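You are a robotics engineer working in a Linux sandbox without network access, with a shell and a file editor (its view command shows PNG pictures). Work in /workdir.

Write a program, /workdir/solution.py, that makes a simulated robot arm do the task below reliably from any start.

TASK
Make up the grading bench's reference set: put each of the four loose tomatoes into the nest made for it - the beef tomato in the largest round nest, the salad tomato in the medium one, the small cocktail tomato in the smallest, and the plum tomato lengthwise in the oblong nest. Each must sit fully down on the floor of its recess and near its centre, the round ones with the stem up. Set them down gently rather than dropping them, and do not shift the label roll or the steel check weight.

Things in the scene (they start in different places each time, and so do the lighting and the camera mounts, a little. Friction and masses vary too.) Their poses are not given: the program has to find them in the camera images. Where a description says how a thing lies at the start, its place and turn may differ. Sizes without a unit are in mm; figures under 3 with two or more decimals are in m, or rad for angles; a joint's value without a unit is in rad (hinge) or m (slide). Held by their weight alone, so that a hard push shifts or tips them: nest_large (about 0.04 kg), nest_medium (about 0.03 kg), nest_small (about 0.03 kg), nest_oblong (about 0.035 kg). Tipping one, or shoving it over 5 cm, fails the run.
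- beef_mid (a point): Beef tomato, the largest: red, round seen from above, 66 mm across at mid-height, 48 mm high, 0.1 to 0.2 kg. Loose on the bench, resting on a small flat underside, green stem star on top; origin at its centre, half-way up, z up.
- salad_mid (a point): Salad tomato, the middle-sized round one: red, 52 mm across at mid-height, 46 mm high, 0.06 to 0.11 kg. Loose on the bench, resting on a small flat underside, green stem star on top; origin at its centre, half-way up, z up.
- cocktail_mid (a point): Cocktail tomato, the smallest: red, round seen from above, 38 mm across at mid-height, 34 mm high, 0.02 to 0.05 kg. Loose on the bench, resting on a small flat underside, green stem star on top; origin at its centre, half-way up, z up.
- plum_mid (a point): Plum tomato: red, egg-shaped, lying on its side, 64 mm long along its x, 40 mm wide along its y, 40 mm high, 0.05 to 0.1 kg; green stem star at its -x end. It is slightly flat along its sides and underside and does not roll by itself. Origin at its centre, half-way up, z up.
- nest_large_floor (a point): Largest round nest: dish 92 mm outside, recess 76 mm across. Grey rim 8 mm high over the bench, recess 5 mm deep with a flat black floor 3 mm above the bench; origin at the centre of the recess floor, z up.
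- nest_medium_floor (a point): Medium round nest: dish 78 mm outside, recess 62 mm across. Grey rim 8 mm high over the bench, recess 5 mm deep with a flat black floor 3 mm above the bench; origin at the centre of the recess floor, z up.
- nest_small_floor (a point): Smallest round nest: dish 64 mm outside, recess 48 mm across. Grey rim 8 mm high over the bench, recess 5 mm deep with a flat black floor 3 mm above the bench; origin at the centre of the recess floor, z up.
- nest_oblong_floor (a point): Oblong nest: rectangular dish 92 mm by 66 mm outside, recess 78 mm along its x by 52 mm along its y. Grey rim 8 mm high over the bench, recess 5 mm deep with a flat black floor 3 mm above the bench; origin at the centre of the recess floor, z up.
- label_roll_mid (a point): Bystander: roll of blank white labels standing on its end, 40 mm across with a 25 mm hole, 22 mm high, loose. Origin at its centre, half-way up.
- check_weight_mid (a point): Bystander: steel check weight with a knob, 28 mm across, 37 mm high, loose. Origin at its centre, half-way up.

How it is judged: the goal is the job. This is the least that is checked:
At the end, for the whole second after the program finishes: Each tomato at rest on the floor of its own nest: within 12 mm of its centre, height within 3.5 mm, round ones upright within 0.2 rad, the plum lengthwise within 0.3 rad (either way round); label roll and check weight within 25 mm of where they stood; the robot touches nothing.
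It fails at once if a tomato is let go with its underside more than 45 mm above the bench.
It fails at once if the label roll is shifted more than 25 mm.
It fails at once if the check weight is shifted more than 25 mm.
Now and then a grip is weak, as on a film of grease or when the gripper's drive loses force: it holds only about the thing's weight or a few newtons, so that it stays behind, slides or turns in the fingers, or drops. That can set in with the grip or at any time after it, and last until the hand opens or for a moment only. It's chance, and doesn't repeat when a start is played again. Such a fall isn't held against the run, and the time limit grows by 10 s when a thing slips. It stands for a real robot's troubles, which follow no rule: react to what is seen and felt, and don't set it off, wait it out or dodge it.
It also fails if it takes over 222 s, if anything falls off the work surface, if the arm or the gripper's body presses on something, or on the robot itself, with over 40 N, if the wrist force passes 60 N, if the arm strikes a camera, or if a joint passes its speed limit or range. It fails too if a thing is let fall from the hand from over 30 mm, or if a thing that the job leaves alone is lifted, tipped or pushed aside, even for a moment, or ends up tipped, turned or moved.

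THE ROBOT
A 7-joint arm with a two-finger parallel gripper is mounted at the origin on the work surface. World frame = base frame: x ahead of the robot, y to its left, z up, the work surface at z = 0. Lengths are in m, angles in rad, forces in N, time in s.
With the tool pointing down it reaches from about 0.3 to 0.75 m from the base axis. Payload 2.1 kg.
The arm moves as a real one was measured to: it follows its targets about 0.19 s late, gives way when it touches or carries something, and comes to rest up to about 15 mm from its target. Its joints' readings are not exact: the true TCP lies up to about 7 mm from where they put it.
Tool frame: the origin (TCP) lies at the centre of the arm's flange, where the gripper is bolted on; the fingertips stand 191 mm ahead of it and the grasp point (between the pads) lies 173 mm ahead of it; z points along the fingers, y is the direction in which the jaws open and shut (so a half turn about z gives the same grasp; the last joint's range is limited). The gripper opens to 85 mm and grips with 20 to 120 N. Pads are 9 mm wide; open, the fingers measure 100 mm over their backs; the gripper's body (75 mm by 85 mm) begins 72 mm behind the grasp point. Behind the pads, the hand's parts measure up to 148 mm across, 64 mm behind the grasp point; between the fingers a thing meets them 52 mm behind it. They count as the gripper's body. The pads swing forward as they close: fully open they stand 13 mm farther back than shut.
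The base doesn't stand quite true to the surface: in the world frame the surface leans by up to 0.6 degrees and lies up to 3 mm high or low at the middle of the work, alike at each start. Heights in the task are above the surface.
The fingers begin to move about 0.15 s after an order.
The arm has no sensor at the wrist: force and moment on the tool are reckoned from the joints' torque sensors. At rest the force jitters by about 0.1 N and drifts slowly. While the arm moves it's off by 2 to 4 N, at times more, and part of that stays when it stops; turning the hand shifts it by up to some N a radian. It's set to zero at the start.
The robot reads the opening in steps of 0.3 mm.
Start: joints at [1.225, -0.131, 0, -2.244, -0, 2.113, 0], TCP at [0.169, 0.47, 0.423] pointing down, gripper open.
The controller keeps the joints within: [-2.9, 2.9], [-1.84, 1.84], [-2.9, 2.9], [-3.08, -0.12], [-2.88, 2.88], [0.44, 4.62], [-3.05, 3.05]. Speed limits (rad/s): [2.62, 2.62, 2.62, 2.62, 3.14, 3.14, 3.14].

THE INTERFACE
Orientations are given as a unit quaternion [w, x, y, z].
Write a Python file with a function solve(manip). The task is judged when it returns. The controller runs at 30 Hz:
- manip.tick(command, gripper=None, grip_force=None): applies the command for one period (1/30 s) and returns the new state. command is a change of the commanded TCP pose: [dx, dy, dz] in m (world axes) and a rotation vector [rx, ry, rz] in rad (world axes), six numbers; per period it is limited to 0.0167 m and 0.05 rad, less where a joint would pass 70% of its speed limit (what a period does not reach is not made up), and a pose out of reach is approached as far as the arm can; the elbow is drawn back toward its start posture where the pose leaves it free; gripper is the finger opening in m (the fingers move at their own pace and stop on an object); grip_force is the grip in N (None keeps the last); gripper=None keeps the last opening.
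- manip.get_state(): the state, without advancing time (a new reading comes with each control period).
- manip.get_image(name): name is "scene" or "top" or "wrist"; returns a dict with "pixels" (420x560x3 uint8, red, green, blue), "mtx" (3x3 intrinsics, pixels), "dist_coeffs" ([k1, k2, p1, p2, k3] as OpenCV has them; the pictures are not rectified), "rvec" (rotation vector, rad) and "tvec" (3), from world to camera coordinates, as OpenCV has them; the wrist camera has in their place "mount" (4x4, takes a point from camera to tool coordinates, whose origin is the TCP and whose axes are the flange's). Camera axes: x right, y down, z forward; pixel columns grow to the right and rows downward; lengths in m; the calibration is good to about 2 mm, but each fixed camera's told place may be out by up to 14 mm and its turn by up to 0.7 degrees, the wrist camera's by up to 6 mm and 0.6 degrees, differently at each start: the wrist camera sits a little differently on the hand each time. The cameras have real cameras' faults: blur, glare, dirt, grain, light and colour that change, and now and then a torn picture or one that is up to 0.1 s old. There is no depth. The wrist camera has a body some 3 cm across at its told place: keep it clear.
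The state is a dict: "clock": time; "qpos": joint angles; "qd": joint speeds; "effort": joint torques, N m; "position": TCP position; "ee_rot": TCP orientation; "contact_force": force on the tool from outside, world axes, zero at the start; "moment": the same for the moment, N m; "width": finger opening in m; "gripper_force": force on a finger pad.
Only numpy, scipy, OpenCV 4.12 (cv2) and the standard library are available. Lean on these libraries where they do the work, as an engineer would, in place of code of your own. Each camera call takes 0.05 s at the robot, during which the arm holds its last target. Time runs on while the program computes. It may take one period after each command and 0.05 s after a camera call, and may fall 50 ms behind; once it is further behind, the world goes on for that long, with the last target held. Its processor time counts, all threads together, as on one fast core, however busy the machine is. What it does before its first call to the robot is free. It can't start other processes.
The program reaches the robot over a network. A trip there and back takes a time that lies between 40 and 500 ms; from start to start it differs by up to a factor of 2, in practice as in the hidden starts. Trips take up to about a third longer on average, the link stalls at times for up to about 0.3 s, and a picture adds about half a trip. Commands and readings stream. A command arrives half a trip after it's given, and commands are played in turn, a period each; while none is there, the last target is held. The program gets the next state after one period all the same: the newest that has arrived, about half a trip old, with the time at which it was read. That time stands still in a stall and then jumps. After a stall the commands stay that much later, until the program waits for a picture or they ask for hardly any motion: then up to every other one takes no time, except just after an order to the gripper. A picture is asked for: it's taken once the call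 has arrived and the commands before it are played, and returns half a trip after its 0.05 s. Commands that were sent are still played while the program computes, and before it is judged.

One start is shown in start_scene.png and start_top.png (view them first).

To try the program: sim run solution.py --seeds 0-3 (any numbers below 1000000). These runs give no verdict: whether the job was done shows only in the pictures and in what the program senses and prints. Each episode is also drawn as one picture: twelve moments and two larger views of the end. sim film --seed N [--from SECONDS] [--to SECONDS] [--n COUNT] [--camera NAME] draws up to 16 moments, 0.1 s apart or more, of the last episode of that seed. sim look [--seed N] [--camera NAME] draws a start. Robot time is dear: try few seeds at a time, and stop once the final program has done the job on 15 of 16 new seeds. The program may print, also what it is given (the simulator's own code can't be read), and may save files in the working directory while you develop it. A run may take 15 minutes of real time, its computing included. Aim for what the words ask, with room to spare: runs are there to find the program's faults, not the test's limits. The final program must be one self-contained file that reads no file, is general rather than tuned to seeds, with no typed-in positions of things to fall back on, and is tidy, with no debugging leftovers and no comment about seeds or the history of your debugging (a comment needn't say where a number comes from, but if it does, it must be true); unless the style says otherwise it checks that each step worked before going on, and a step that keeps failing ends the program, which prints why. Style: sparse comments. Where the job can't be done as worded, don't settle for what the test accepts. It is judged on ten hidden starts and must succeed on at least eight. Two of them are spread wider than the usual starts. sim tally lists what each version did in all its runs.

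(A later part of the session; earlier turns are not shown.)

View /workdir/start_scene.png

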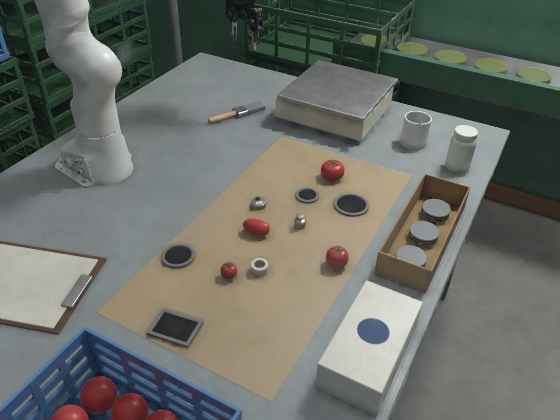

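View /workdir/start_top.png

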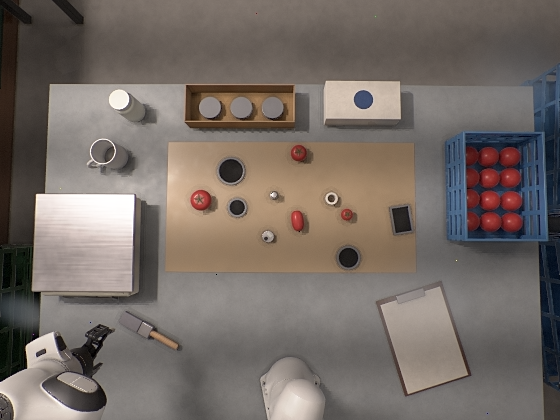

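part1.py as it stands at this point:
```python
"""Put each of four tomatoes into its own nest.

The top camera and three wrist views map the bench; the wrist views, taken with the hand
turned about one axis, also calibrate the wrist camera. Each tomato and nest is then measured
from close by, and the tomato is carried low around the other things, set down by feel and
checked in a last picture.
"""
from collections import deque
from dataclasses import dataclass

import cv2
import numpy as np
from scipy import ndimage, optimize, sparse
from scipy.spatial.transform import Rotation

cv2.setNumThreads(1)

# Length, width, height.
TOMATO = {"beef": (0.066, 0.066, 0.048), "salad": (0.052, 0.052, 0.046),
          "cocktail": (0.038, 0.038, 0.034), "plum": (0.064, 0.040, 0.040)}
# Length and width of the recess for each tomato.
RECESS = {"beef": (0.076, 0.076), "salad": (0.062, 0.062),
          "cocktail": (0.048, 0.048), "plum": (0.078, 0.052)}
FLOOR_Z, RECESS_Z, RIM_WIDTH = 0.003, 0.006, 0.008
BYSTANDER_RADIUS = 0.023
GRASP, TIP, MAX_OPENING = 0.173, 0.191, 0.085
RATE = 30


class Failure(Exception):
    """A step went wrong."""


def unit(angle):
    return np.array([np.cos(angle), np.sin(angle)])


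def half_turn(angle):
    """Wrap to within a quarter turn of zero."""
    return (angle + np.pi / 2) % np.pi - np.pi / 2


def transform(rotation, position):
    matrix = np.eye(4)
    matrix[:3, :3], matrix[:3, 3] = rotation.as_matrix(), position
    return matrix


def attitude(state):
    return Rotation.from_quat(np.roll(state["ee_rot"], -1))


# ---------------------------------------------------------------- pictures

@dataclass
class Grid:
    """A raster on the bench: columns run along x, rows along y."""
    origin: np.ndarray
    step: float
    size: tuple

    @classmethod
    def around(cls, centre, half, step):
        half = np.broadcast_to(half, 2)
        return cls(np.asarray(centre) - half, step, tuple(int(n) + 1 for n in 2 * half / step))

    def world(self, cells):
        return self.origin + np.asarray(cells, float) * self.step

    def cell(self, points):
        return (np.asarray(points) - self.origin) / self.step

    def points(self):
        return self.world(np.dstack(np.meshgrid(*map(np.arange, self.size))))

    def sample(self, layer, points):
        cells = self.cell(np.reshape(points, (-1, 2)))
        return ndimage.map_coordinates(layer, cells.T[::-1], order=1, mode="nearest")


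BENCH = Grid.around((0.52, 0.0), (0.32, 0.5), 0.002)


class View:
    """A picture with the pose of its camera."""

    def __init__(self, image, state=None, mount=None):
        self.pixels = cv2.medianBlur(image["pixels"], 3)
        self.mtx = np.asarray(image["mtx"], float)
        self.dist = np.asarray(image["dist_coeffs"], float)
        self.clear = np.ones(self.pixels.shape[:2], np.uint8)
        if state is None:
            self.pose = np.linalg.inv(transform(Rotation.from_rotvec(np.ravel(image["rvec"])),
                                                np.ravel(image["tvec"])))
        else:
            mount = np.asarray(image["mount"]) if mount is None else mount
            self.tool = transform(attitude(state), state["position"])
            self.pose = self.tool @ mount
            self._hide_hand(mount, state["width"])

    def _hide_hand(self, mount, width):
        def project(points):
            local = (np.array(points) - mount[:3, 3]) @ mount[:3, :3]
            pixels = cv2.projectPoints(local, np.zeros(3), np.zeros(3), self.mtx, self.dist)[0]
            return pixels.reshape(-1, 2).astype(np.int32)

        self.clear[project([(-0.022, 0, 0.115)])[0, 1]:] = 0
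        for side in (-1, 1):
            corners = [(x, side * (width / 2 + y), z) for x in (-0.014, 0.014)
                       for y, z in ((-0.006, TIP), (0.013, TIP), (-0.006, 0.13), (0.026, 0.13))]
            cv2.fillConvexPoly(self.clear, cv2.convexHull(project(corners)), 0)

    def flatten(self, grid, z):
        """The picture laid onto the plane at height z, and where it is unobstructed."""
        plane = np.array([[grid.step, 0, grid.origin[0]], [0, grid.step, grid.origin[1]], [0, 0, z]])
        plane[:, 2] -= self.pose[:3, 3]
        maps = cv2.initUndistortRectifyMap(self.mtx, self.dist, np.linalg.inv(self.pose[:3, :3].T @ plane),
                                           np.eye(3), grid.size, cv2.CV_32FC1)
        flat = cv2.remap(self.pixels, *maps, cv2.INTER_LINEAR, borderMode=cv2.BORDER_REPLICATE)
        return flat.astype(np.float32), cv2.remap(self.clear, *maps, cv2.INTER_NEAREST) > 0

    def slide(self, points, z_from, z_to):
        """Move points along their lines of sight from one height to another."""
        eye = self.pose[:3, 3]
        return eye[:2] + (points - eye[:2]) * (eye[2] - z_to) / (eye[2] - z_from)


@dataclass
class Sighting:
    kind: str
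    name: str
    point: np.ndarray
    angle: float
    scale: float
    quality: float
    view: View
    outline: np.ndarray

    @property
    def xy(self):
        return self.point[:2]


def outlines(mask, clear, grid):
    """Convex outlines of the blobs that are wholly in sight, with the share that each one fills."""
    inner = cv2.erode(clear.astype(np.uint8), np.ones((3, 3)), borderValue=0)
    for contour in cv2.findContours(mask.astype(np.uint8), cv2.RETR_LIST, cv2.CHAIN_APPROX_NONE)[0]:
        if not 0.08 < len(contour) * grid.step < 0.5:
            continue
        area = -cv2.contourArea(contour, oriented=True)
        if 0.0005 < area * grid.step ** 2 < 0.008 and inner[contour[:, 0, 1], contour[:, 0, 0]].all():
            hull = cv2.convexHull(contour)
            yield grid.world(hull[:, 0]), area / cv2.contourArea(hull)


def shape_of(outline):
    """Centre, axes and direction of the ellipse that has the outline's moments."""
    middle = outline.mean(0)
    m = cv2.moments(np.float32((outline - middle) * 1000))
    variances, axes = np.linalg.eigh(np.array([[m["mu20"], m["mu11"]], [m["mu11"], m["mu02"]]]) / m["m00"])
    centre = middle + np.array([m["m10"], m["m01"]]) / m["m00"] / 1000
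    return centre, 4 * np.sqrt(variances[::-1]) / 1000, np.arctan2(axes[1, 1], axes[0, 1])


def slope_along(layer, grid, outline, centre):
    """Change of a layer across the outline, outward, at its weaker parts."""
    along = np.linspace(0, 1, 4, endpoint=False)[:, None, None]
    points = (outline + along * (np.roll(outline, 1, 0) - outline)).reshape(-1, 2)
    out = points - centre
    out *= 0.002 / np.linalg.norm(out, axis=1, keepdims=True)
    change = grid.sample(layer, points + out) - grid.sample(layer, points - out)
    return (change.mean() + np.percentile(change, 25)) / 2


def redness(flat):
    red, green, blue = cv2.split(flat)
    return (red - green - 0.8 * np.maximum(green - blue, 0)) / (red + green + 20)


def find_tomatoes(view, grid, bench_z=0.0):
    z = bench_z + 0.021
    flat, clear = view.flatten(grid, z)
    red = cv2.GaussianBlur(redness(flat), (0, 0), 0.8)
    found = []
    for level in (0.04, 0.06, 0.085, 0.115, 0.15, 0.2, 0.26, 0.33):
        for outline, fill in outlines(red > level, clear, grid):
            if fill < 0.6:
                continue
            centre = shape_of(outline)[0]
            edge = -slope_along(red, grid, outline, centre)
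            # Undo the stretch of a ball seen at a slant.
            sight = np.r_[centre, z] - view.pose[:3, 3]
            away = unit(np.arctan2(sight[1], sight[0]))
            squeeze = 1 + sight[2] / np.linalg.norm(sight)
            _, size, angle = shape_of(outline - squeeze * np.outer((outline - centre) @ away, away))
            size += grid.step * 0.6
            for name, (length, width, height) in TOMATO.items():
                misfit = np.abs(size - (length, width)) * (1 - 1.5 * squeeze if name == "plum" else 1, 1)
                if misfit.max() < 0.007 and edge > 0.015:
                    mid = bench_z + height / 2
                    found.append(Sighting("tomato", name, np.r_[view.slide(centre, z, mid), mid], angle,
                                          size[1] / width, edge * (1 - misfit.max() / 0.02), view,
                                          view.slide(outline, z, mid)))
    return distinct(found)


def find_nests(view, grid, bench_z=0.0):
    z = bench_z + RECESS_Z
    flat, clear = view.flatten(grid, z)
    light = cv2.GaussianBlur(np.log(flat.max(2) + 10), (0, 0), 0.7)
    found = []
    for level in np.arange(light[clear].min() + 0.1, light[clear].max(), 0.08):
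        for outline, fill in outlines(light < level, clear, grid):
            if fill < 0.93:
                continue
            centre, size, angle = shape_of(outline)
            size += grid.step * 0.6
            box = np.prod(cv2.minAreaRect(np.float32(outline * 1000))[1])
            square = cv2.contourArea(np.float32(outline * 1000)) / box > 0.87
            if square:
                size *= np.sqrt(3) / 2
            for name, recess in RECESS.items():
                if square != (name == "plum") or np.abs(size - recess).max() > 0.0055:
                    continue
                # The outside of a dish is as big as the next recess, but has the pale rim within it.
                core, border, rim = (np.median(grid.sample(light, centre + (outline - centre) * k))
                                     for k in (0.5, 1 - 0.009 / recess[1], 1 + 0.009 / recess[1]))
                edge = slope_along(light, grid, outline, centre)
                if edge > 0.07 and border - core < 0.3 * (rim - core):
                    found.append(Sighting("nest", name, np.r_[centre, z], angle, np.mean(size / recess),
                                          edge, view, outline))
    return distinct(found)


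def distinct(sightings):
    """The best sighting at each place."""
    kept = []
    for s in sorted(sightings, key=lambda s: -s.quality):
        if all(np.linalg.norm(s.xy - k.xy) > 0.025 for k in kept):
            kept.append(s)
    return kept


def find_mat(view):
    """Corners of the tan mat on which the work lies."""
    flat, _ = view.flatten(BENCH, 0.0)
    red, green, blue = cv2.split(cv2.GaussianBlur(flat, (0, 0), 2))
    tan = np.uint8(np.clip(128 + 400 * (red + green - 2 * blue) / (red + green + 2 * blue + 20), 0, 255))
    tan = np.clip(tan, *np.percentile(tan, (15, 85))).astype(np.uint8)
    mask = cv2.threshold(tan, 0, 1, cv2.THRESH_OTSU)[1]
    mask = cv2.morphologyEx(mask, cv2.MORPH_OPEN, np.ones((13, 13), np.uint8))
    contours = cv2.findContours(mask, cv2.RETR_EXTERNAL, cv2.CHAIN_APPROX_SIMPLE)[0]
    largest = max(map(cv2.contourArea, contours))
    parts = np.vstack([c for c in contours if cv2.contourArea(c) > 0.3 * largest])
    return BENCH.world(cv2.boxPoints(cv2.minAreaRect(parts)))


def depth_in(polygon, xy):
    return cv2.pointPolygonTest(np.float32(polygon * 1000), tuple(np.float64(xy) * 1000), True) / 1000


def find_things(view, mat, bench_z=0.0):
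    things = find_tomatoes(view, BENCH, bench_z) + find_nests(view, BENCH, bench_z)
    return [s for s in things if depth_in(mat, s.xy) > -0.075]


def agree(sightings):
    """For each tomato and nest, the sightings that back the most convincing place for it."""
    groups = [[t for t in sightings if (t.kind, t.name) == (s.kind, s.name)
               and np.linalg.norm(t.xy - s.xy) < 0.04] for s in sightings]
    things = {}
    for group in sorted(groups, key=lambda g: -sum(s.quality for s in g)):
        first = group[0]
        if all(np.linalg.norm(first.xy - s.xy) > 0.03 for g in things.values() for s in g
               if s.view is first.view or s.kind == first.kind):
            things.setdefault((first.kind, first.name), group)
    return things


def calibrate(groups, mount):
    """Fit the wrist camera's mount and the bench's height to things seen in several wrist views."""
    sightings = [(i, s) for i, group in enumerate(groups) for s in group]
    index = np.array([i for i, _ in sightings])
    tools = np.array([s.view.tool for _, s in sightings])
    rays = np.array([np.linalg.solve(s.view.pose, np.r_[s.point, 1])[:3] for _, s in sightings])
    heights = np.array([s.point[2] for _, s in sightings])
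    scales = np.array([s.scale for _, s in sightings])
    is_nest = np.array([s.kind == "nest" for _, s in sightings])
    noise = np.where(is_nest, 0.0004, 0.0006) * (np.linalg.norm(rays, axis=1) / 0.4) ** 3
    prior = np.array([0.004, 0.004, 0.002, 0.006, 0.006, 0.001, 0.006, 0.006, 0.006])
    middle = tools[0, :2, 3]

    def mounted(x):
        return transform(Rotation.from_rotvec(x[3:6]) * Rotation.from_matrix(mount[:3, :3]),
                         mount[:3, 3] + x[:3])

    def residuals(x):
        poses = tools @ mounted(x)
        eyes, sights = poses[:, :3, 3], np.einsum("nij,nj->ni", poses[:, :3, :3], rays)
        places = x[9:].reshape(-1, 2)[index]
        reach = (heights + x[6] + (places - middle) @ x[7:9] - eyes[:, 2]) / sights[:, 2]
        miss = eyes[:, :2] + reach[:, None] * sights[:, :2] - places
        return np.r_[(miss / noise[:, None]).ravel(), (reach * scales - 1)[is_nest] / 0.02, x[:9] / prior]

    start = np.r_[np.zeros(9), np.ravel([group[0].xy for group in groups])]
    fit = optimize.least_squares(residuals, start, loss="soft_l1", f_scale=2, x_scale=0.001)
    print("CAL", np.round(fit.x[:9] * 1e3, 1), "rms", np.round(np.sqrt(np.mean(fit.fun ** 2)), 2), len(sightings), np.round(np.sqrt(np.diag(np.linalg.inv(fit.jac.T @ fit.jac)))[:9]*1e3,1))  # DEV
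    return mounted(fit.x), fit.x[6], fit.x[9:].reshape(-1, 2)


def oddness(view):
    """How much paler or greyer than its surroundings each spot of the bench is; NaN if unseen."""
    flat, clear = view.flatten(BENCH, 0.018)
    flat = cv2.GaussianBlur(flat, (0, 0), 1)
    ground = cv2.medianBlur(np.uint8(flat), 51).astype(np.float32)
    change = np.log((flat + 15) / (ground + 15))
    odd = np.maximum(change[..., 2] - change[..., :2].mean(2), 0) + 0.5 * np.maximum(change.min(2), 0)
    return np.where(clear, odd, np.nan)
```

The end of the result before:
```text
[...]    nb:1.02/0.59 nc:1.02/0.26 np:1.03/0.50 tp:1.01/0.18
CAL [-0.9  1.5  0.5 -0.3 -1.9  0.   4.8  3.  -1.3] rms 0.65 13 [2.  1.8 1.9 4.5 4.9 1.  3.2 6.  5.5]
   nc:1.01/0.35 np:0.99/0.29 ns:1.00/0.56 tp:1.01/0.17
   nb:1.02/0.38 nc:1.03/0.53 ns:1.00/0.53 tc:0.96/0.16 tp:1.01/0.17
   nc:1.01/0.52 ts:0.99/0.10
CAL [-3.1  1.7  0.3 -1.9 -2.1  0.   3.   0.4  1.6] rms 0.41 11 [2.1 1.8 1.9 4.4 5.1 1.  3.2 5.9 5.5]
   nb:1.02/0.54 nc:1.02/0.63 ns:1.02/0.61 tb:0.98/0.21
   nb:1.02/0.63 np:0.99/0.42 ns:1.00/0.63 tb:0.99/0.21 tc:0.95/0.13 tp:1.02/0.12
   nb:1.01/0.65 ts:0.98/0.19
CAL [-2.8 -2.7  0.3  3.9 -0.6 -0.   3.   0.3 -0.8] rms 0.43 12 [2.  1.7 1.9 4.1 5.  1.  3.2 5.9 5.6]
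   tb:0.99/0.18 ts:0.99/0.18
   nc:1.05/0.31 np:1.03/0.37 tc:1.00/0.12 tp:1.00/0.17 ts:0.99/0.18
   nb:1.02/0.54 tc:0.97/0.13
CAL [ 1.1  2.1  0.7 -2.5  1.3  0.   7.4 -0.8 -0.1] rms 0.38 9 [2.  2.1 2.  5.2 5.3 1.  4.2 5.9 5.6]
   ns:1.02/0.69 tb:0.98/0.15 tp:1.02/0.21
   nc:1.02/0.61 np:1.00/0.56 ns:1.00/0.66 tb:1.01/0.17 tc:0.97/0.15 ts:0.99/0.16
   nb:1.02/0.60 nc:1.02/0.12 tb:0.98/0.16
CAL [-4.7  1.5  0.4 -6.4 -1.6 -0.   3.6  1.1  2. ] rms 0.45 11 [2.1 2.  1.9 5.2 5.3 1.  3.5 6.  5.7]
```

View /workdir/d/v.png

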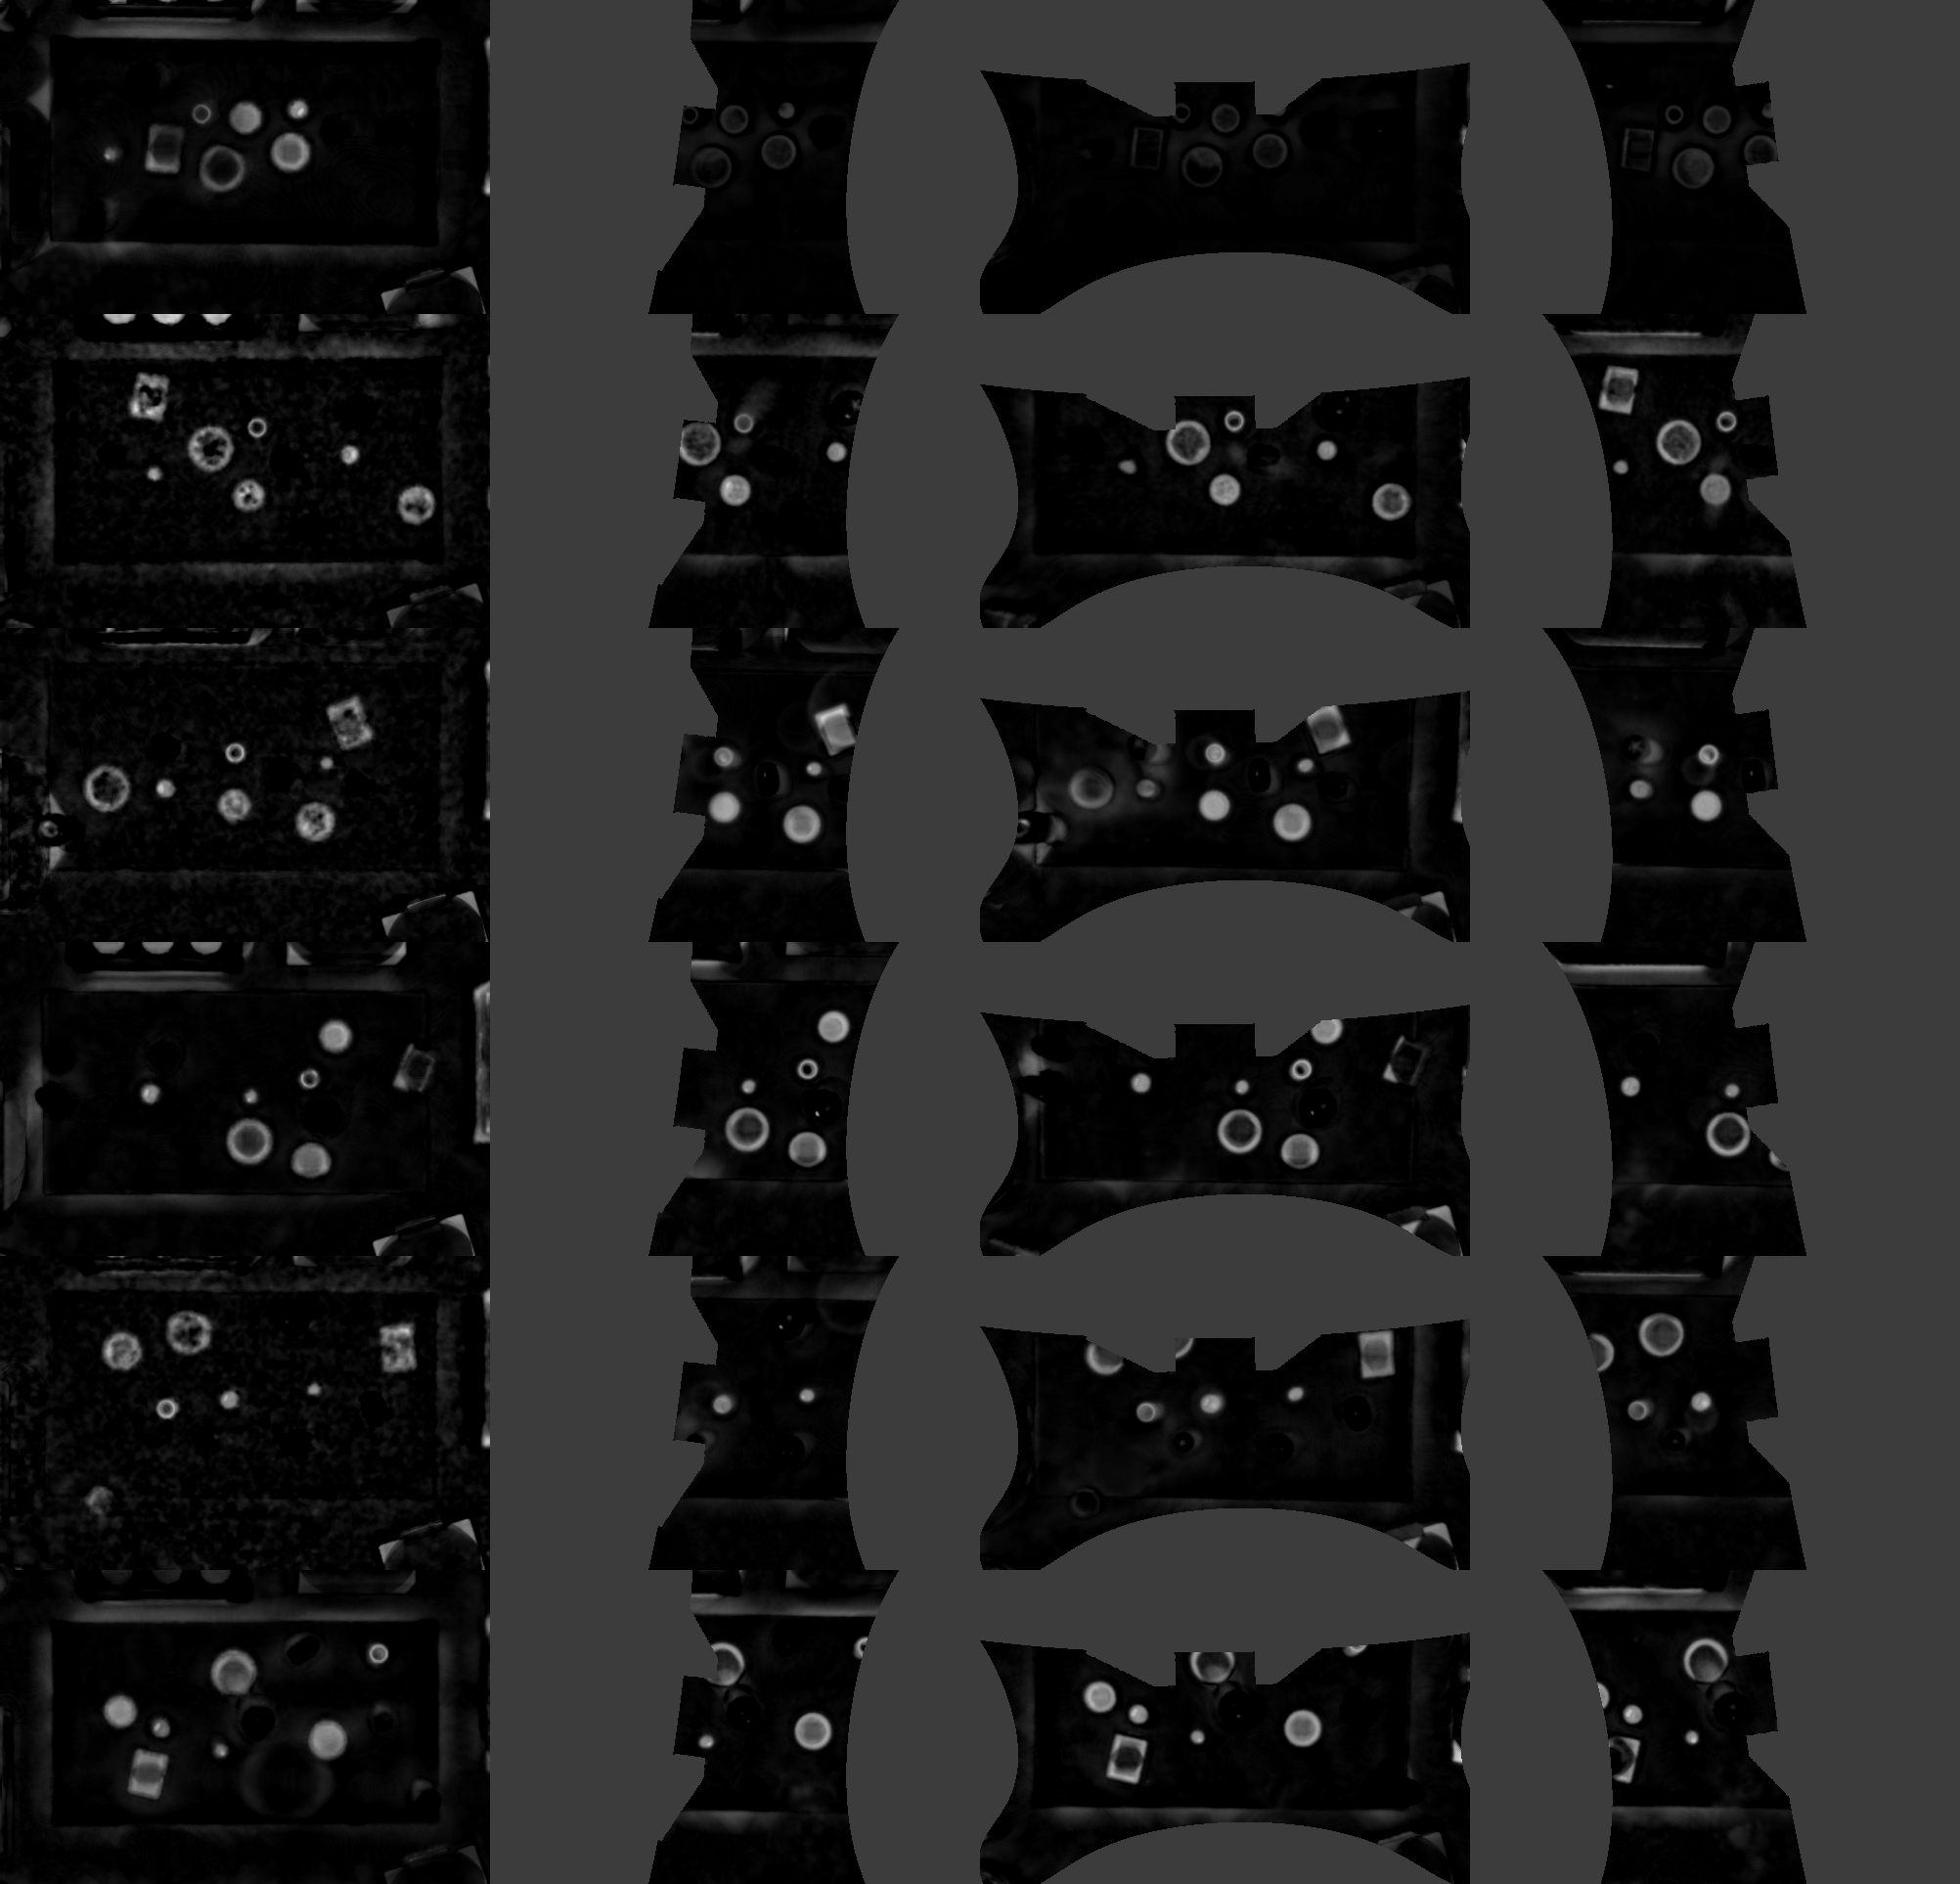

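```bash
cd /workdir; python3 - <<'E'
s=open('part1.py').read()
s=s.replace("np.log(flat.max(2) + 10)","np.log(flat[..., 1] + 10)")
s+='''

def find_bystanders(views, mat, known):
    """Places of the small pale things that are not among the known discs."""
    layers = np.ma.masked_invalid([oddness(view) for view in views])
    odd = np.float32(layers.mean(0).filled(0))
    for xy, radius in known:
        cv2.circle(odd, tuple(map(int, BENCH.cell(xy).round())), int(radius / BENCH.step) + 3, 0, -1)
    ring = cv2.circle(np.zeros((33, 33), np.uint8), (16, 16), 16, 1)
    blob = cv2.GaussianBlur(odd, (0, 0), 4) - cv2.dilate(cv2.GaussianBlur(odd, (0, 0), 2), ring) / 2
    peaks = np.argwhere((blob == ndimage.maximum_filter(blob, 21)) & (blob > 0.008))
    spots = sorted(((blob[r, c], BENCH.world((c, r))) for r, c in peaks), key=lambda spot: -spot[0])
    spots = [(strength, xy) for strength, xy in spots if depth_in(mat, xy) > -0.02]
    print("BYS", [(round(float(a), 3), np.round(b, 3).tolist()) for a, b in spots[:7]])  # DEV
    if len(spots) < 2:
        raise Failure("the label roll and the check weight are not both in sight")
    return [xy for strength, xy in spots if strength > 0.3 * spots[1][0]]


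def stem_direction(tomato):
    """Unit vector from a round tomato's centre to its stem, or None if no stem shows."""
    width, _, height = TOMATO[tomato.name]
    grid = Grid.around(tomato.xy, width / 2 + 0.004, 0.0005)
    flat, _ = tomato.view.flatten(grid, tomato.point[2])
    red, green, blue = cv2.split(cv2.GaussianBlur(flat, (0, 0), 1))
    inside = cv2.fillConvexPoly(np.zeros(red.shape, np.uint8), np.int32(grid.cell(tomato.outline)), 1)
    inside = cv2.erode(inside, np.ones((7, 7))) > 0
    skin = np.median(((red - green) / (red + green))[inside])
    leaf = inside & ((red - green) / (red + green) < 0.4 * skin) & ((green - blue) / (green + blue + 20) > 0.04)
    parts, count = ndimage.label(cv2.dilate(np.uint8(leaf), np.ones((5, 5))))
    if count == 0:
        return None
    leaf &= parts == np.argmax(np.bincount(parts[leaf]))
    if leaf.sum() * grid.step ** 2 < 0.008 * width ** 2:
        return None
    eye = tomato.view.pose[:3, 3]
    sight = np.r_[grid.world(np.argwhere(leaf).mean(0)[::-1]), tomato.point[2]] - eye
    sight /= np.linalg.norm(sight)
    nearest = eye + sight * ((tomato.point - eye) @ sight) - tomato.point
    stem = nearest - sight * np.sqrt(max((height / 2 + 0.001) ** 2 - nearest @ nearest, 0))
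    return stem / np.linalg.norm(stem)
'''
open('part1.py','w').write(s)
E
cat > part2.py <<'E'


# ---------------------------------------------------------------- arm

def pointing(yaw, pitch):
    return Rotation.from_euler("xyz", [np.pi, pitch, yaw])


def pad_setback(width):
    """How far the pads stand back from their shut position."""
    return 0.0572 - np.sqrt(0.0575 ** 2 - (width / 2 - 0.0055) ** 2)


def tip_reach(width):
    """From the grasp point to the fingertips."""
    return TIP - GRASP - pad_setback(width)


class Arm:
    """Steers the grasp point. A pose is [x, y, z, yaw, pitch], pitch turning about the jaw axis."""
    XY, Z, XYZ = np.array([1, 1, 0]), np.array([0, 0, 1]), np.ones(3)

    def __init__(self, manip):
        self.manip = manip
        self.state = manip.get_state()
        self.sent_rotation, self.sent_position = attitude(self.state), np.array(self.state["position"])
        _, pitch, yaw = self.sent_rotation.as_euler("xyz")
        self.pose = np.r_[self.point, yaw, pitch]
        self.trim = np.zeros(3)
        self.sent = deque([self.point] * RATE, RATE)
        self.felt = deque(maxlen=2 * RATE)

    @property
    def point(self):
        return self.state["position"] + attitude(self.state).apply([0, 0, GRASP])

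    @property
    def width(self):
        return self.state["width"]

    def step(self, hold=None, **gripper):
        """One period; along the axes in `hold`, trim out the arm's offset from its late commands."""
        if hold is not None:
            offset = self.point - np.mean(list(self.sent)[3:15], axis=0)
            self.trim = np.clip(self.trim - 0.12 * hold * (offset + self.trim), -0.025, 0.025)
        rotation = pointing(*self.pose[3:])
        self.sent.append(self.pose[:3] + self.trim)
        shift = self.sent[-1] - rotation.apply([0, 0, GRASP]) - self.sent_position
        turn = (rotation * self.sent_rotation.inv()).as_rotvec()
        shift *= 0.016 / max(np.linalg.norm(shift), 0.016)
        turn *= 0.049 / max(np.linalg.norm(turn), 0.049)
        self.sent_position = self.sent_position + shift
        self.sent_rotation = Rotation.from_rotvec(turn) * self.sent_rotation
        self.state = self.manip.tick(np.r_[shift, turn], **gripper)
        if not self.felt or self.state["clock"] > self.felt[-1][0]:
            self.felt.append((self.state["clock"], self.state["contact_force"][2], self.width, *self.point))

    def recent(self, seconds):
        """Rows of clock, upward force, opening and grasp point that span the last seconds."""
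        rows = np.array(self.felt)
        return rows[max(np.searchsorted(rows[:, 0], rows[-1, 0] - seconds, "right") - 1, 0):]

    def wait(self, seconds, hold=None):
        for _ in range(round(seconds * RATE)):
            self.step(hold)

    def follow(self, poses, speed, hold=None, stop=None):
        """Move smoothly through the poses; False if `stop` cut the move short."""
        poses = np.vstack([self.pose, poses])
        legs = np.diff(poses, axis=0)
        times = np.r_[0, np.cumsum(np.maximum.reduce([
            np.linalg.norm(legs[:, :3], axis=1) / speed, np.abs(legs[:, 3]) / 1.3,
            np.abs(legs[:, 4]) / 0.6, np.full(len(legs), 1e-6)]))]
        ramp = np.hanning(round(RATE * min(0.3 + speed, 0.6)) + 2)[1:-1]
        pace = np.cumsum(np.convolve(np.ones(int(times[-1] * RATE) + 1), ramp))
        for t in pace / pace[-1] * times[-1]:
            self.pose = np.array([np.interp(t, times, column) for column in poses.T])
            self.step(hold)
            if stop and stop():
                return False
        return True

    def move(self, pose, speed=0.3, **options):
        return self.follow([pose], speed, **options)

    def move_z(self, z, speed, **options):
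        return self.move(np.r_[self.pose[:2], z, self.pose[3:]], speed, **options)

    def settle(self, tolerance, hold=XYZ, stop=None):
        """Trim until the grasp point rests within the tolerance, or a few seconds have passed."""
        for tick in range(round(3.5 * RATE)):
            if stop and stop():
                return False
            self.step(hold if tick >= 0.6 * RATE else None)
            if (tick >= 0.6 * RATE and np.linalg.norm(hold * (self.point - self.pose[:3])) < tolerance
                    and np.ptp(self.recent(0.15)[:, 3:], axis=0).max() < tolerance / 3):
                return True
        if np.linalg.norm(hold * (self.point - self.pose[:3])) > 0.006:
            raise Failure("the arm does not reach its target")
        return True

    def feel_down(self, near, lowest):
        """Descend, slowly from `near` on, until something bears the hand; False if nothing does."""
        self.wait(0.1)
        free = self.recent(0.3)[:, 1].mean()
        speed = 0.0
        while self.point[2] > lowest:
            speed = min(speed + 0.005, np.clip(0.012 + 3 * (self.pose[2] - near), 0.012, 0.05))
            self.pose[2] -= speed / RATE
            self.step(self.XY)
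            rows = self.recent(0.1)
            push = rows[-2:, 1].min() - free
            still = np.ptp(rows[:, 5]) < 0.0003
            if not still and push < 3:
                free += 0.05 * (rows[-1, 1] - free)
            if push > 12 or (still and (push > 3.5 or self.pose[2] < min(near, self.point[2] - 0.02))):
                print("  touch", np.round(self.point * 1e3, 1), "cmd", np.round(self.pose[:3] * 1e3, 1), "push", round(push, 1), "t", round(self.state["clock"], 1))  # DEV
                self.pose[2] = self.point[2]
                return True
        self.pose[2] = self.point[2]
        return False

    def open_to(self, width):
        self.step(gripper=width)
        for _ in range(2 * RATE):
            if abs(self.width - width) < 0.002:
                return
            self.step()
        raise Failure("the fingers do not open")

    def grip(self):
        """Close the fingers and return the opening at which they stop."""
        before = self.width
        self.step(gripper=0.0, grip_force=GRIP_FORCE)
        for _ in range(round(2.5 * RATE)):
            self.step()
            if self.width < before - 0.002 and np.ptp(self.recent(0.25)[:, 2]) < 0.0005:
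                break
        return self.width

    def picture(self, mount=None):
        """A wrist view, once the arm has come to rest."""
        self.wait(0.6)
        image = self.manip.get_image("wrist")
        self.step()
        return View(image, self.state, mount), image


# ---------------------------------------------------------------- job

GRIP_FORCE = 35
LOOK_Z, SURVEY_Z = 0.11, 0.25
TIP_HEIGHT = 0.0105
LOW_CARRY, HIGH_CARRY = 0.026, 0.068
ATTEMPTS = 5
TIME_LIMIT = 222


def bearing(xy):
    return np.arctan2(xy[1], xy[0])


class Job:
    def __init__(self, manip):
        self.manip = manip
        self.arm = Arm(manip)
        self.touches = []

    # -- the map

    def survey(self):
        arm = self.arm
        top = View(self.manip.get_image("top"))
        self.mat = find_mat(top)
        from_top = find_things(top, self.mat)
        spot = self.mat.mean(0)
        if from_top:
            spot = min((spot + (0, dy) for dy in np.linspace(-0.12, 0.12, 9)),
                       key=lambda p: np.sort([np.linalg.norm(s.xy - p) for s in from_top])[:4].sum())
        stations = [(spot, 1.45), (spot, 0.0), (spot, -1.45)]
        stations += [(self.mat.mean(0) + (0.05, dy), 0.0) for dy in (-0.2, 0.2)]
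        views, from_wrist = [], []
        for xy, yaw in stations:
            arm.move(np.r_[xy, SURVEY_Z, yaw, 0])
            view, image = arm.picture()
            views.append(view)
            from_wrist += find_things(view, self.mat)
            things = agree(from_wrist + from_top)
            groups = {key: [s for s in group if s.view is not top] for key, group in things.items()}
            groups = {key: group for key, group in groups.items() if group}
            if len(views) >= 3 and len(things) == 8 and sum(len(g) > 1 for g in groups.values()) >= 2:
                break
        else:
            raise Failure(f"too little was recognised: {sorted(things)}")

        self.mount, self.seen_z, places = calibrate(list(groups.values()), np.asarray(image["mount"]))
        places = dict(zip(groups, places))
        for view in views:
            view.pose = view.tool @ self.mount
            view.pose[2, 3] -= self.seen_z
        pairs = np.array([(s.xy, places[key]) for key in places for s in things[key] if s.view is top])
        fix = np.eye(4)
        if len(pairs):
            fix[:2, 3] = np.median(pairs[:, 1] - pairs[:, 0], axis=0)
        if len(pairs) >= 3:
            seen, true = (np.c_[p - p.mean(0), np.zeros(len(p))] for p in pairs.transpose(1, 0, 2))
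            fix[:2, :2] = Rotation.align_vectors(true, seen)[0].as_matrix()[:2, :2]
            fix[:2, 3] = pairs[:, 1].mean(0) - fix[:2, :2] @ pairs[:, 0].mean(0)
        top.pose = fix @ top.pose
        self.mat = self.mat @ fix[:2, :2].T + fix[:2, 3]
        self.things = {key: (places.get(key, fix[:2, :2] @ group[0].xy + fix[:2, 3]), group[-1].angle)
                       for key, group in things.items()}
        self.bystanders = []
        self.bystanders = find_bystanders(views + [top], self.mat, self.tall() + self.dishes())

    def tall(self, but=None):
        """Discs around the things that a low hand could hit."""
        return ([(xy, BYSTANDER_RADIUS) for xy in self.bystanders]
                + [disc for name in TOMATO if name != but
                   for disc in self.discs("tomato", name, *TOMATO[name][:2])])

    def dishes(self, but=None):
        return [disc for name in RECESS if name != but
                for disc in self.discs("nest", name, *np.add(RECESS[name], 2 * RIM_WIDTH))]

    def discs(self, kind, name, length, width):
        xy, angle = self.things[kind, name]
        if length == width:
            return [(xy, width / 2)]
        radius = width * (0.62 if kind == "nest" else 0.52)
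        return [(xy + k * (length - width) * unit(angle), radius) for k in (-0.6, 0, 0.6)]

    @staticmethod
    def gap(points, discs):
        return np.min([np.linalg.norm(points - xy, axis=-1) - radius for xy, radius in discs], axis=0)

    def bench_z(self, xy):
        """Height of the bench, from the places where it has been felt."""
        if not self.touches:
            return self.seen_z
        touches = np.array(self.touches)
        return np.average(touches[:, 2], weights=1 / (np.sum((touches[:, :2] - xy) ** 2, axis=1) + 0.001))

    # -- planning

    def room(self, name, xy, yaw, opening, dishes):
        """Least free space around the fingers; beyond the mat there may be tall clutter."""
        jaw = np.outer((-1, 1), unit(yaw + np.pi / 2))
        pads, knuckles = xy + jaw * (opening / 2 + 0.004), xy + jaw * (opening / 2 + 0.012)
        room = min(self.gap(knuckles, self.tall(name)).min() - 0.01,
                   min(depth_in(self.mat, p) for p in xy + jaw * 0.075) + 0.055)
        return min(room, self.gap(pads, dishes).min() + 0.002) if dishes else room

    def choose_yaw(self, kind, name, opening, dishes=None):
        xy, angle = self.things[kind, name]
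        ahead = bearing(xy)
        if name == "plum":
            return ahead + half_turn(angle - ahead)
        return max(ahead + np.linspace(-np.pi / 2, np.pi / 2, 37),
                   key=lambda yaw: min(self.room(name, xy, yaw, opening, dishes), 0.03) - 0.004 * abs(yaw - ahead))

    def route(self, name, start, goal):
        """A path that keeps the tomato away from other things, and whether it is clear near the bench."""
        grid = Grid.around(self.mat.mean(0), np.ptp(self.mat, axis=0) / 2 + 0.08, 0.008)
        points = grid.points()
        radius = TOMATO[name][0] / 2 + 0.003
        tall, dishes = self.tall(name), self.dishes(name)
        off_mat = np.max(np.abs(points - self.mat.mean(0)) - np.ptp(self.mat, axis=0) / 2, axis=2)
        cost = (1 + 40 * np.clip(1 - (self.gap(points, tall) - radius) / 0.04, 0, None) ** 3
                + 3 * np.clip(1 - self.gap(points, dishes) / radius, 0, 1)
                + 40 * np.clip((off_mat + 0.02) / 0.04, 0, None) ** 2
                + 40 * (np.abs(np.linalg.norm(points, axis=2) - 0.53) > 0.21)).ravel()
        nodes = np.arange(cost.size).reshape(points.shape[:2])
        links = [(nodes[:, :-1], nodes[:, 1:]), (nodes[:-1], nodes[1:]),
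                 (nodes[:-1, :-1], nodes[1:, 1:]), (nodes[:-1, 1:], nodes[1:, :-1])]
        a, b = (np.concatenate([link[i].ravel() for link in links]) for i in (0, 1))
        points = points.reshape(-1, 2)
        weights = (cost[a] + cost[b]) * np.linalg.norm(points[a] - points[b], axis=1)
        first, last = (np.argmin(np.linalg.norm(points - p, axis=1)) for p in (start, goal))
        graph = sparse.csr_matrix((weights, (a, b)), shape=(cost.size, cost.size))
        onward = sparse.csgraph.dijkstra(graph, directed=False, indices=last, return_predecessors=True)[1]
        chain = [first]
        while chain[-1] != last:
            chain.append(onward[chain[-1]])
        path = np.pad(np.vstack([start, points[chain[1:-1]], goal]), ((8, 8), (0, 0)), "reflect", reflect_type="odd")
        path = ndimage.gaussian_filter1d(path, 2, axis=0)[8:-8]
        gaps = self.gap(path, tall) - radius
        print("  route", len(path), "gaps", np.round([gaps[0], gaps.min(), gaps[-1]], 3))  # DEV
        return path, gaps.min() > max(min(0.015, gaps[0] - 0.002, gaps[-1] - 0.002), 0.006)

    # -- looking

    def look_at(self, xy, yaw, z=LOOK_Z, shift=0.0):
        """A wrist view with the camera about over xy."""
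        arm = self.arm
        spot = xy + 0.05 * unit(yaw) + shift * unit(yaw + np.pi / 2)
        spot *= min(1, 0.75 / np.linalg.norm(spot))
        if arm.pose[2] < LOOK_Z - 0.03:
            arm.follow([np.r_[arm.pose[:2], LOOK_Z - 0.03, arm.pose[3:]], np.r_[arm.pose[:2], LOOK_Z, arm.pose[3], 0]], 0.15)
        arm.move(np.r_[spot, z, yaw, 0])
        return arm.picture(self.mount)[0]

    def measure(self, kind, name, yaw):
        """A close sighting of a thing that is about where the map has it, or None."""
        find = find_tomatoes if kind == "tomato" else find_nests
        xy = self.things[kind, name][0]
        for shift in (0.0, 0.04, -0.04):
            view = self.look_at(xy, yaw, shift=shift)
            found = [s for s in find(view, Grid.around(xy, 0.1, 0.001), self.seen_z) if s.name == name]
            if found:
                best = min(found, key=lambda s: np.linalg.norm(s.xy - xy))
                print("  saw", kind, name, np.round(best.xy * 1e3, 1), "moved", np.round((best.xy - xy) * 1e3, 1), "scale %.3f q %.2f ang %.2f yaw %.2f t %.1f" % (best.scale, best.quality, best.angle, yaw, self.arm.state["clock"]), stem_direction(best) if kind == "tomato" else "")  # DEV
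                self.things[kind, name] = (best.xy, best.angle)
                return best
        return None

    def search(self, name):
        """Find a tomato that has got away, and note where the others now are."""
        lost_at, middle = self.things["tomato", name][0], self.mat.mean(0)
        for xy in (lost_at, middle, middle + (0, 0.22), middle - (0, 0.22)):
            view = self.look_at(xy, bearing(xy), SURVEY_Z)
            seen = agree(find_things(view, self.mat, self.seen_z))
            for key, (s,) in seen.items():
                if key == ("tomato", name):
                    self.things[key] = (s.xy, s.angle)
            if ("tomato", name) in seen:
                return
        raise Failure(f"the {name} tomato is nowhere in sight")

    # -- handling

    def pick(self, tomato, yaw):
        """Grip the tomato; returns the grasp point's height above its underside and its offset."""
        arm, name = self.arm, tomato.name
        _, width, height = TOMATO[name]
        dishes = self.dishes()
        opening = min(width + 0.022, MAX_OPENING)
        while opening > width + 0.013 and self.room(name, tomato.xy, yaw, opening, dishes) < 0.004:
            opening -= 0.002
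        bench = self.bench_z(tomato.xy)
        arm.step(gripper=opening)
        arm.move(np.r_[tomato.xy, bench + 0.062 + tip_reach(opening), yaw, 0], 0.15)
        arm.settle(0.003, arm.XY)
        pads = tomato.xy + np.outer((-1, 1), unit(yaw + np.pi / 2)) * (opening / 2 + 0.004)
        if self.gap(pads, dishes).min() > 0.006:
            level = bench + tip_reach(opening)
            if not arm.feel_down(level + (0.006 if self.touches else 0.01), level - 0.02):
                raise Failure("the bench was not felt")
            felt = arm.pose[2] - tip_reach(opening)
            print("  bench felt %.1f expected %.1f seen %.1f" % (felt * 1e3, bench * 1e3, self.seen_z * 1e3))  # DEV
            if felt > bench + 0.014:
                raise Failure("the fingers met something above the bench")
            self.touches.append(np.r_[tomato.xy, felt])
            under = felt
            tips = felt + TIP_HEIGHT
        else:
            in_dish = self.gap(tomato.xy, dishes) < 0
            under = bench + FLOOR_Z * in_dish
            tips = bench + FLOOR_Z + TIP_HEIGHT
        arm.move_z(tips + tip_reach(width), 0.05, hold=arm.XY)
        arm.settle(0.002)
        before = arm.point
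        held = arm.grip()
        print("  grip %.1f" % (held * 1e3), "err", np.round((before - arm.pose[:3]) * 1e3, 1), "after", np.round((arm.point - before) * 1e3, 1), "F %.1f t %.1f" % (arm.state["gripper_force"], arm.state["clock"]))  # DEV
        if not -0.007 < held - width < 0.005:
            arm.open_to(opening)
            raise Failure(f"the fingers closed to {held * 1000:.0f} mm")
        return arm.point[2] - under, (tomato.xy - before[:2]) @ unit(yaw)

    def carry(self, name, rise, offset, yaw):
        """Take the held tomato to above its nest."""
        arm = self.arm
        held = arm.width
        start, nest = arm.pose.copy(), self.things["nest", name][0]
        goal = nest - offset * unit(yaw)
        path, low = self.route(name, start[:2], goal)

        def slipped():
            return arm.width < held - 0.003

        z = max(self.bench_z(start[:2]), self.bench_z(goal)) + rise + (LOW_CARRY if low else HIGH_CARRY)
        poses = np.c_[path, np.full(len(path), z), np.linspace(start[3], yaw, len(path)), np.zeros(len(path))]
        return (arm.move_z(z, 0.06, stop=slipped) and arm.settle(0.005, arm.Z, stop=slipped)
                and arm.follow(poses, 0.13, hold=arm.Z, stop=slipped) and arm.settle(0.003, arm.XY, stop=slipped))

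    def set_down(self, name, rise, surface):
        """Lower the held tomato until it is borne, and let go."""
        arm = self.arm
        level = self.bench_z(arm.pose[:2]) + surface + rise
        borne = arm.feel_down(level + 0.006, level - 0.014)
        print("  set down dz %.1f width %.1f" % ((arm.pose[2] - level) * 1e3, arm.width * 1e3), borne)  # DEV
        arm.wait(0.3)
        arm.open_to(min(TOMATO[name][1] + 0.016, MAX_OPENING))
        return borne

    def recover(self, name, rise):
        """After a slip, put down what may still be in the fingers and find the tomato again."""
        arm = self.arm
        self.things["tomato", name] = (arm.point[:2], self.things["tomato", name][1])
        print(f"{name}: slipped at {arm.state['clock']:.0f} s")
        arm.wait(0.8)
        print("  width after slip %.1f F %.1f" % (arm.width * 1e3, arm.state["gripper_force"]), np.round(arm.point, 3))  # DEV
        over_things = self.gap(arm.pose[:2], self.tall(name)) < TOMATO[name][0] / 2
        if arm.width > 0.5 * TOMATO[name][1] and not over_things:
            self.set_down(name, rise, 0.0)
        self.search(name)

    def misplacement(self, tomato):
        """What is wrong with how the tomato lies in its nest, or None."""
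        name = tomato.name
        xy, angle = self.things["nest", name]
        for nest in find_nests(tomato.view, Grid.around(xy, 0.07, 0.001), self.seen_z):
            if nest.name == name:
                print("  nest again", np.round((nest.xy - xy) * 1e3, 1))  # DEV
                xy, angle = nest.xy, nest.angle
        off = np.linalg.norm(tomato.xy - xy)
        print("  RESULT", name, "off %.1f" % (off * 1e3), np.round((tomato.xy - xy) * 1e3, 1), "ang %.3f" % half_turn(tomato.angle - angle) if name == "plum" else stem_direction(tomato))  # DEV
        if off > 0.007:
            return f"{off * 1000:.0f} mm off centre"
        if name == "plum":
            return "askew" if abs(half_turn(tomato.angle - angle)) > 0.18 else None
        stem = stem_direction(tomato)
        return "stem not up" if stem is None or stem[2] < np.cos(0.3) else None

    def place(self, name):
        width = TOMATO[name][1]
        opening = min(width + 0.022, MAX_OPENING)
        nest_yaw = self.choose_yaw("nest", name, opening)
        if not self.measure("nest", name, nest_yaw):
            raise Failure(f"the nest for the {name} tomato is not where it was seen")
        nest_yaw += half_turn(self.choose_yaw("nest", name, opening) - nest_yaw)
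        for _ in range(ATTEMPTS):
            yaw = self.choose_yaw("tomato", name, opening, self.dishes())
            tomato = self.measure("tomato", name, yaw)
            if not tomato:
                self.search(name)
                continue
            if name == "plum":
                yaw += half_turn(tomato.angle - yaw)
            try:
                rise, offset = self.pick(tomato, yaw)
            except Failure as failure:
                print(f"{name}: {failure}")
                continue
            if not self.carry(name, rise, offset, nest_yaw):
                self.recover(name, rise)
                continue
            self.set_down(name, rise, FLOOR_Z)
            self.things["tomato", name] = self.things["nest", name]
            tomato = self.measure("tomato", name, nest_yaw)
            fault = self.misplacement(tomato) if tomato else "not seen in its nest"
            if not fault:
                return
            print(f"{name}: {fault}")
        raise Failure(f"the {name} tomato is not in its nest after {ATTEMPTS} attempts")

    def ease(self, name):
        """Higher for a tomato that has room around it and whose nest is near the hand."""
        opening = min(TOMATO[name][1] + 0.022, MAX_OPENING)
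        yaw = self.choose_yaw("tomato", name, opening, self.dishes())
        room = self.room(name, self.things["tomato", name][0], yaw, opening, self.dishes())
        return min(room, 0.01) - 0.01 * np.linalg.norm(self.things["nest", name][0] - self.arm.pose[:2])

    def run(self):
        self.survey()
        todo = list(TOMATO)
        while todo:
            name = max(todo, key=self.ease)
            self.place(name)
            todo.remove(name)
            print(f"{name}: in its nest at {self.arm.state['clock']:.0f} s")


def solve(manip):
    try:
        Job(manip).run()
    except Failure as failure:
        print(f"Stopped: {failure}")
E
cat > tail.py <<'E'


_solve = solve
def solve(manip):
    import pickle, os, traceback
    class W:
        log=[]; ims=[]
        def get_state(s): return manip.get_state()
        def tick(s,c,**k):
            st=manip.tick(c,**k); s.log.append((np.array(c),k,st)); return st
        def get_image(s,n):
            im=manip.get_image(n); s.ims.append((n,im,len(s.log))); return im
    w=W()
    try: _solve(w)
    except Exception: traceback.print_exc(); print(traceback.format_exc())
    n=len([f for f in os.listdir('d') if f.startswith('run_')])
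    f='d/run_%03d_%d.pk'%(n,int(abs(w.ims[0][1]['tvec'][0])*1e5))
    pickle.dump((w.log,w.ims),open(f,'wb')); print(f)
E
cat > mk.sh <<'E'
cat part1.py part2.py tail.py > dev.py
cat part1.py part2.py | grep -v '# DEV$' > solution.py
E
sh mk.sh; sim run dev.py --seeds 2
```

```text
seed 2: ran (136.78 s, 0.23 s of it while the program computed)
  peaks (forces smoothed over 0.04 s; joint_speed as a share of its limit): {'wrist_N': 11.78, 'joint_speed': 0.45}
  printed:
    CAL [-3.5  1.7  0.3 -1.  -1.6  0.   3.7  1.9  0.7] rms 0.34 13 [2.  1.6 1.9 4.  5.  1.  3.2 5.9 5.4]
    BYS [(0.15, [0.556, -0.168]), (0.131, [0.378, 0.39]), (0.122, [0.51, 0.164]), (0.121, [0.58, 0.012]), (0.098, [0.482, 0.392]), (0.035, [0.422, 0.32]), (0.033, [0.428, 0.454])]
      saw nest salad [ 440.  -147.3] moved [-0.7 -3.5] scale 0.982 q 0.67 ang 3.01 yaw -0.32 t 14.7 
      saw tomato salad [587.9 165.1] moved [-5.6  4.9] scale 0.990 q 0.22 ang 1.29 yaw 0.26 t 18.0 [-0.02469781 -0.03144194  0.99920039]
      touch [587.6 165.2  11.5] cmd [587.9 165.1  -7.1] push 3.8 t 24.7
      bench felt 2.6 expected 3.7 seen 3.7
      grip 49.8 err [-4.  -1.1  1. ] after [0.8 0.1 1.7] F 36.5 t 30.1
      route 53 gaps [0.026 0.026 0.061]
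      touch [ 438.8 -146.2   58.8] cmd [ 436.1 -146.    38.7] push -0.3 t 38.9
      set down dz 25.5 width 49.8 True
      saw tomato salad [ 444.7 -147.1] moved [4.7 0.2] scale 0.984 q 0.22 ang 1.82 yaw -0.32 t 43.4 [-0.04725535 -0.0294908   0.99844741]
      RESULT salad off 4.7 [4.7 0.2] [-0.04725535 -0.0294908   0.99844741]
    salad: in its nest at 43 s
      saw nest plum [ 640.7 -215.8] moved [2.7 1. ] scale 1.009 q 0.67 ang -2.78 yaw 0.38 t 46.3 
      saw tomato plum [535.8 -73.5] moved [-0.3  0.9] scale 0.966 q 0.24 ang -3.07 yaw 0.10 t 49.0 None
      touch [535.6 -73.4  14.1] cmd [535.8 -73.5  -4.3] push 4.2 t 55.2
      bench felt 1.8 expected 2.6 seen 3.7
      grip 38.4 err [-1.6  0.2  0.6] after [-0.6  0.1  0.8] F 36.0 t 59.7
      route 26 gaps [0.038 0.032 0.038]
      touch [ 637.4 -215.4   34.3] cmd [ 639.3 -216.4   21.1] push 3.6 t 67.7
      set down dz 1.0 width 38.4 True
      saw tomato plum [ 643.2 -214.9] moved [2.5 0.9] scale 1.028 q 0.21 ang -2.80 yaw 0.36 t 72.0 None
      RESULT plum off 2.6 [2.5 0.9] ang -0.022
    plum: in its nest at 72 s
      saw nest cocktail [473.2  21. ] moved [-2.4  1.5] scale 0.993 q 0.67 ang 3.07 yaw 0.04 t 75.0 
      saw tomato cocktail [ 514.5 -232.8] moved [ 2.5 -1.8] scale 0.942 q 0.24 ang -2.58 yaw 0.36 t 77.9 [-0.0229112  -0.04107617  0.9988933 ]
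      touch [ 510.6 -231.    15. ] cmd [ 514.5 -232.8    2.3] push 3.6 t 84.0
      bench felt 2.2 expected 1.9 seen 3.7
      grip 35.0 err [-0.9  0.6  0.6] after [-0.6  0.3  1.1] F 35.6 t 88.9
      route 45 gaps [0.032 0.032 0.063]
      touch [471.9  20.8  32.7] cmd [472.5  21.   17.8] push 4.3 t 98.7
      set down dz -1.2 width 35.0 True
      saw tomato cocktail [476.1  21.1] moved [2.9 0.1] scale 0.970 q 0.23 ang 1.37 yaw 0.04 t 103.2 [-0.01913057 -0.03420359  0.99923177]
      RESULT cocktail off 2.9 [2.9 0.1] [-0.01913057 -0.03420359  0.99923177]
    cocktail: in its nest at 103 s
      saw nest beef [505.7 286.3] moved [-7.9  6.2] scale 0.988 q 0.69 ang 2.16 yaw 0.50 t 106.4 
      saw tomato beef [418.5 389.9] moved [-12.    0.2] scale 0.983 q 0.23 ang 1.33 yaw 0.30 t 108.9 [ 0.02151842 -0.04748667  0.99864006]
      touch [416.4 388.4   6.4] cmd [418.5 389.9  -6. ] push 4.8 t 115.5
      bench felt 1.6 expected 2.4 seen 3.7
      grip 63.4 err [-1.9  1.3  3.2] after [-2.1  0.2  0.4] F 39.8 t 120.9
      route 19 gaps [-0.019 -0.019  0.05 ]
      touch [506.2 286.4  30.6] cmd [504.6 285.5  10.3] push 1.1 t 130.6
      set down dz 0.2 width 63.4 True
      saw tomato beef [510.3 289.8] moved [4.6 3.5] scale 0.992 q 0.17 ang 2.77 yaw 0.69 t 134.9 [-0.00153401 -0.02458032  0.99969668]
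      RESULT beef off 5.8 [4.6 3.5] [-0.00153401 -0.02458032  0.99969668]
    beef: in its nest at 135 s
    d/run_000_1747.pk
seed 2 drawn, picture: /workdir/pics/film_25_2.png
1 run
```

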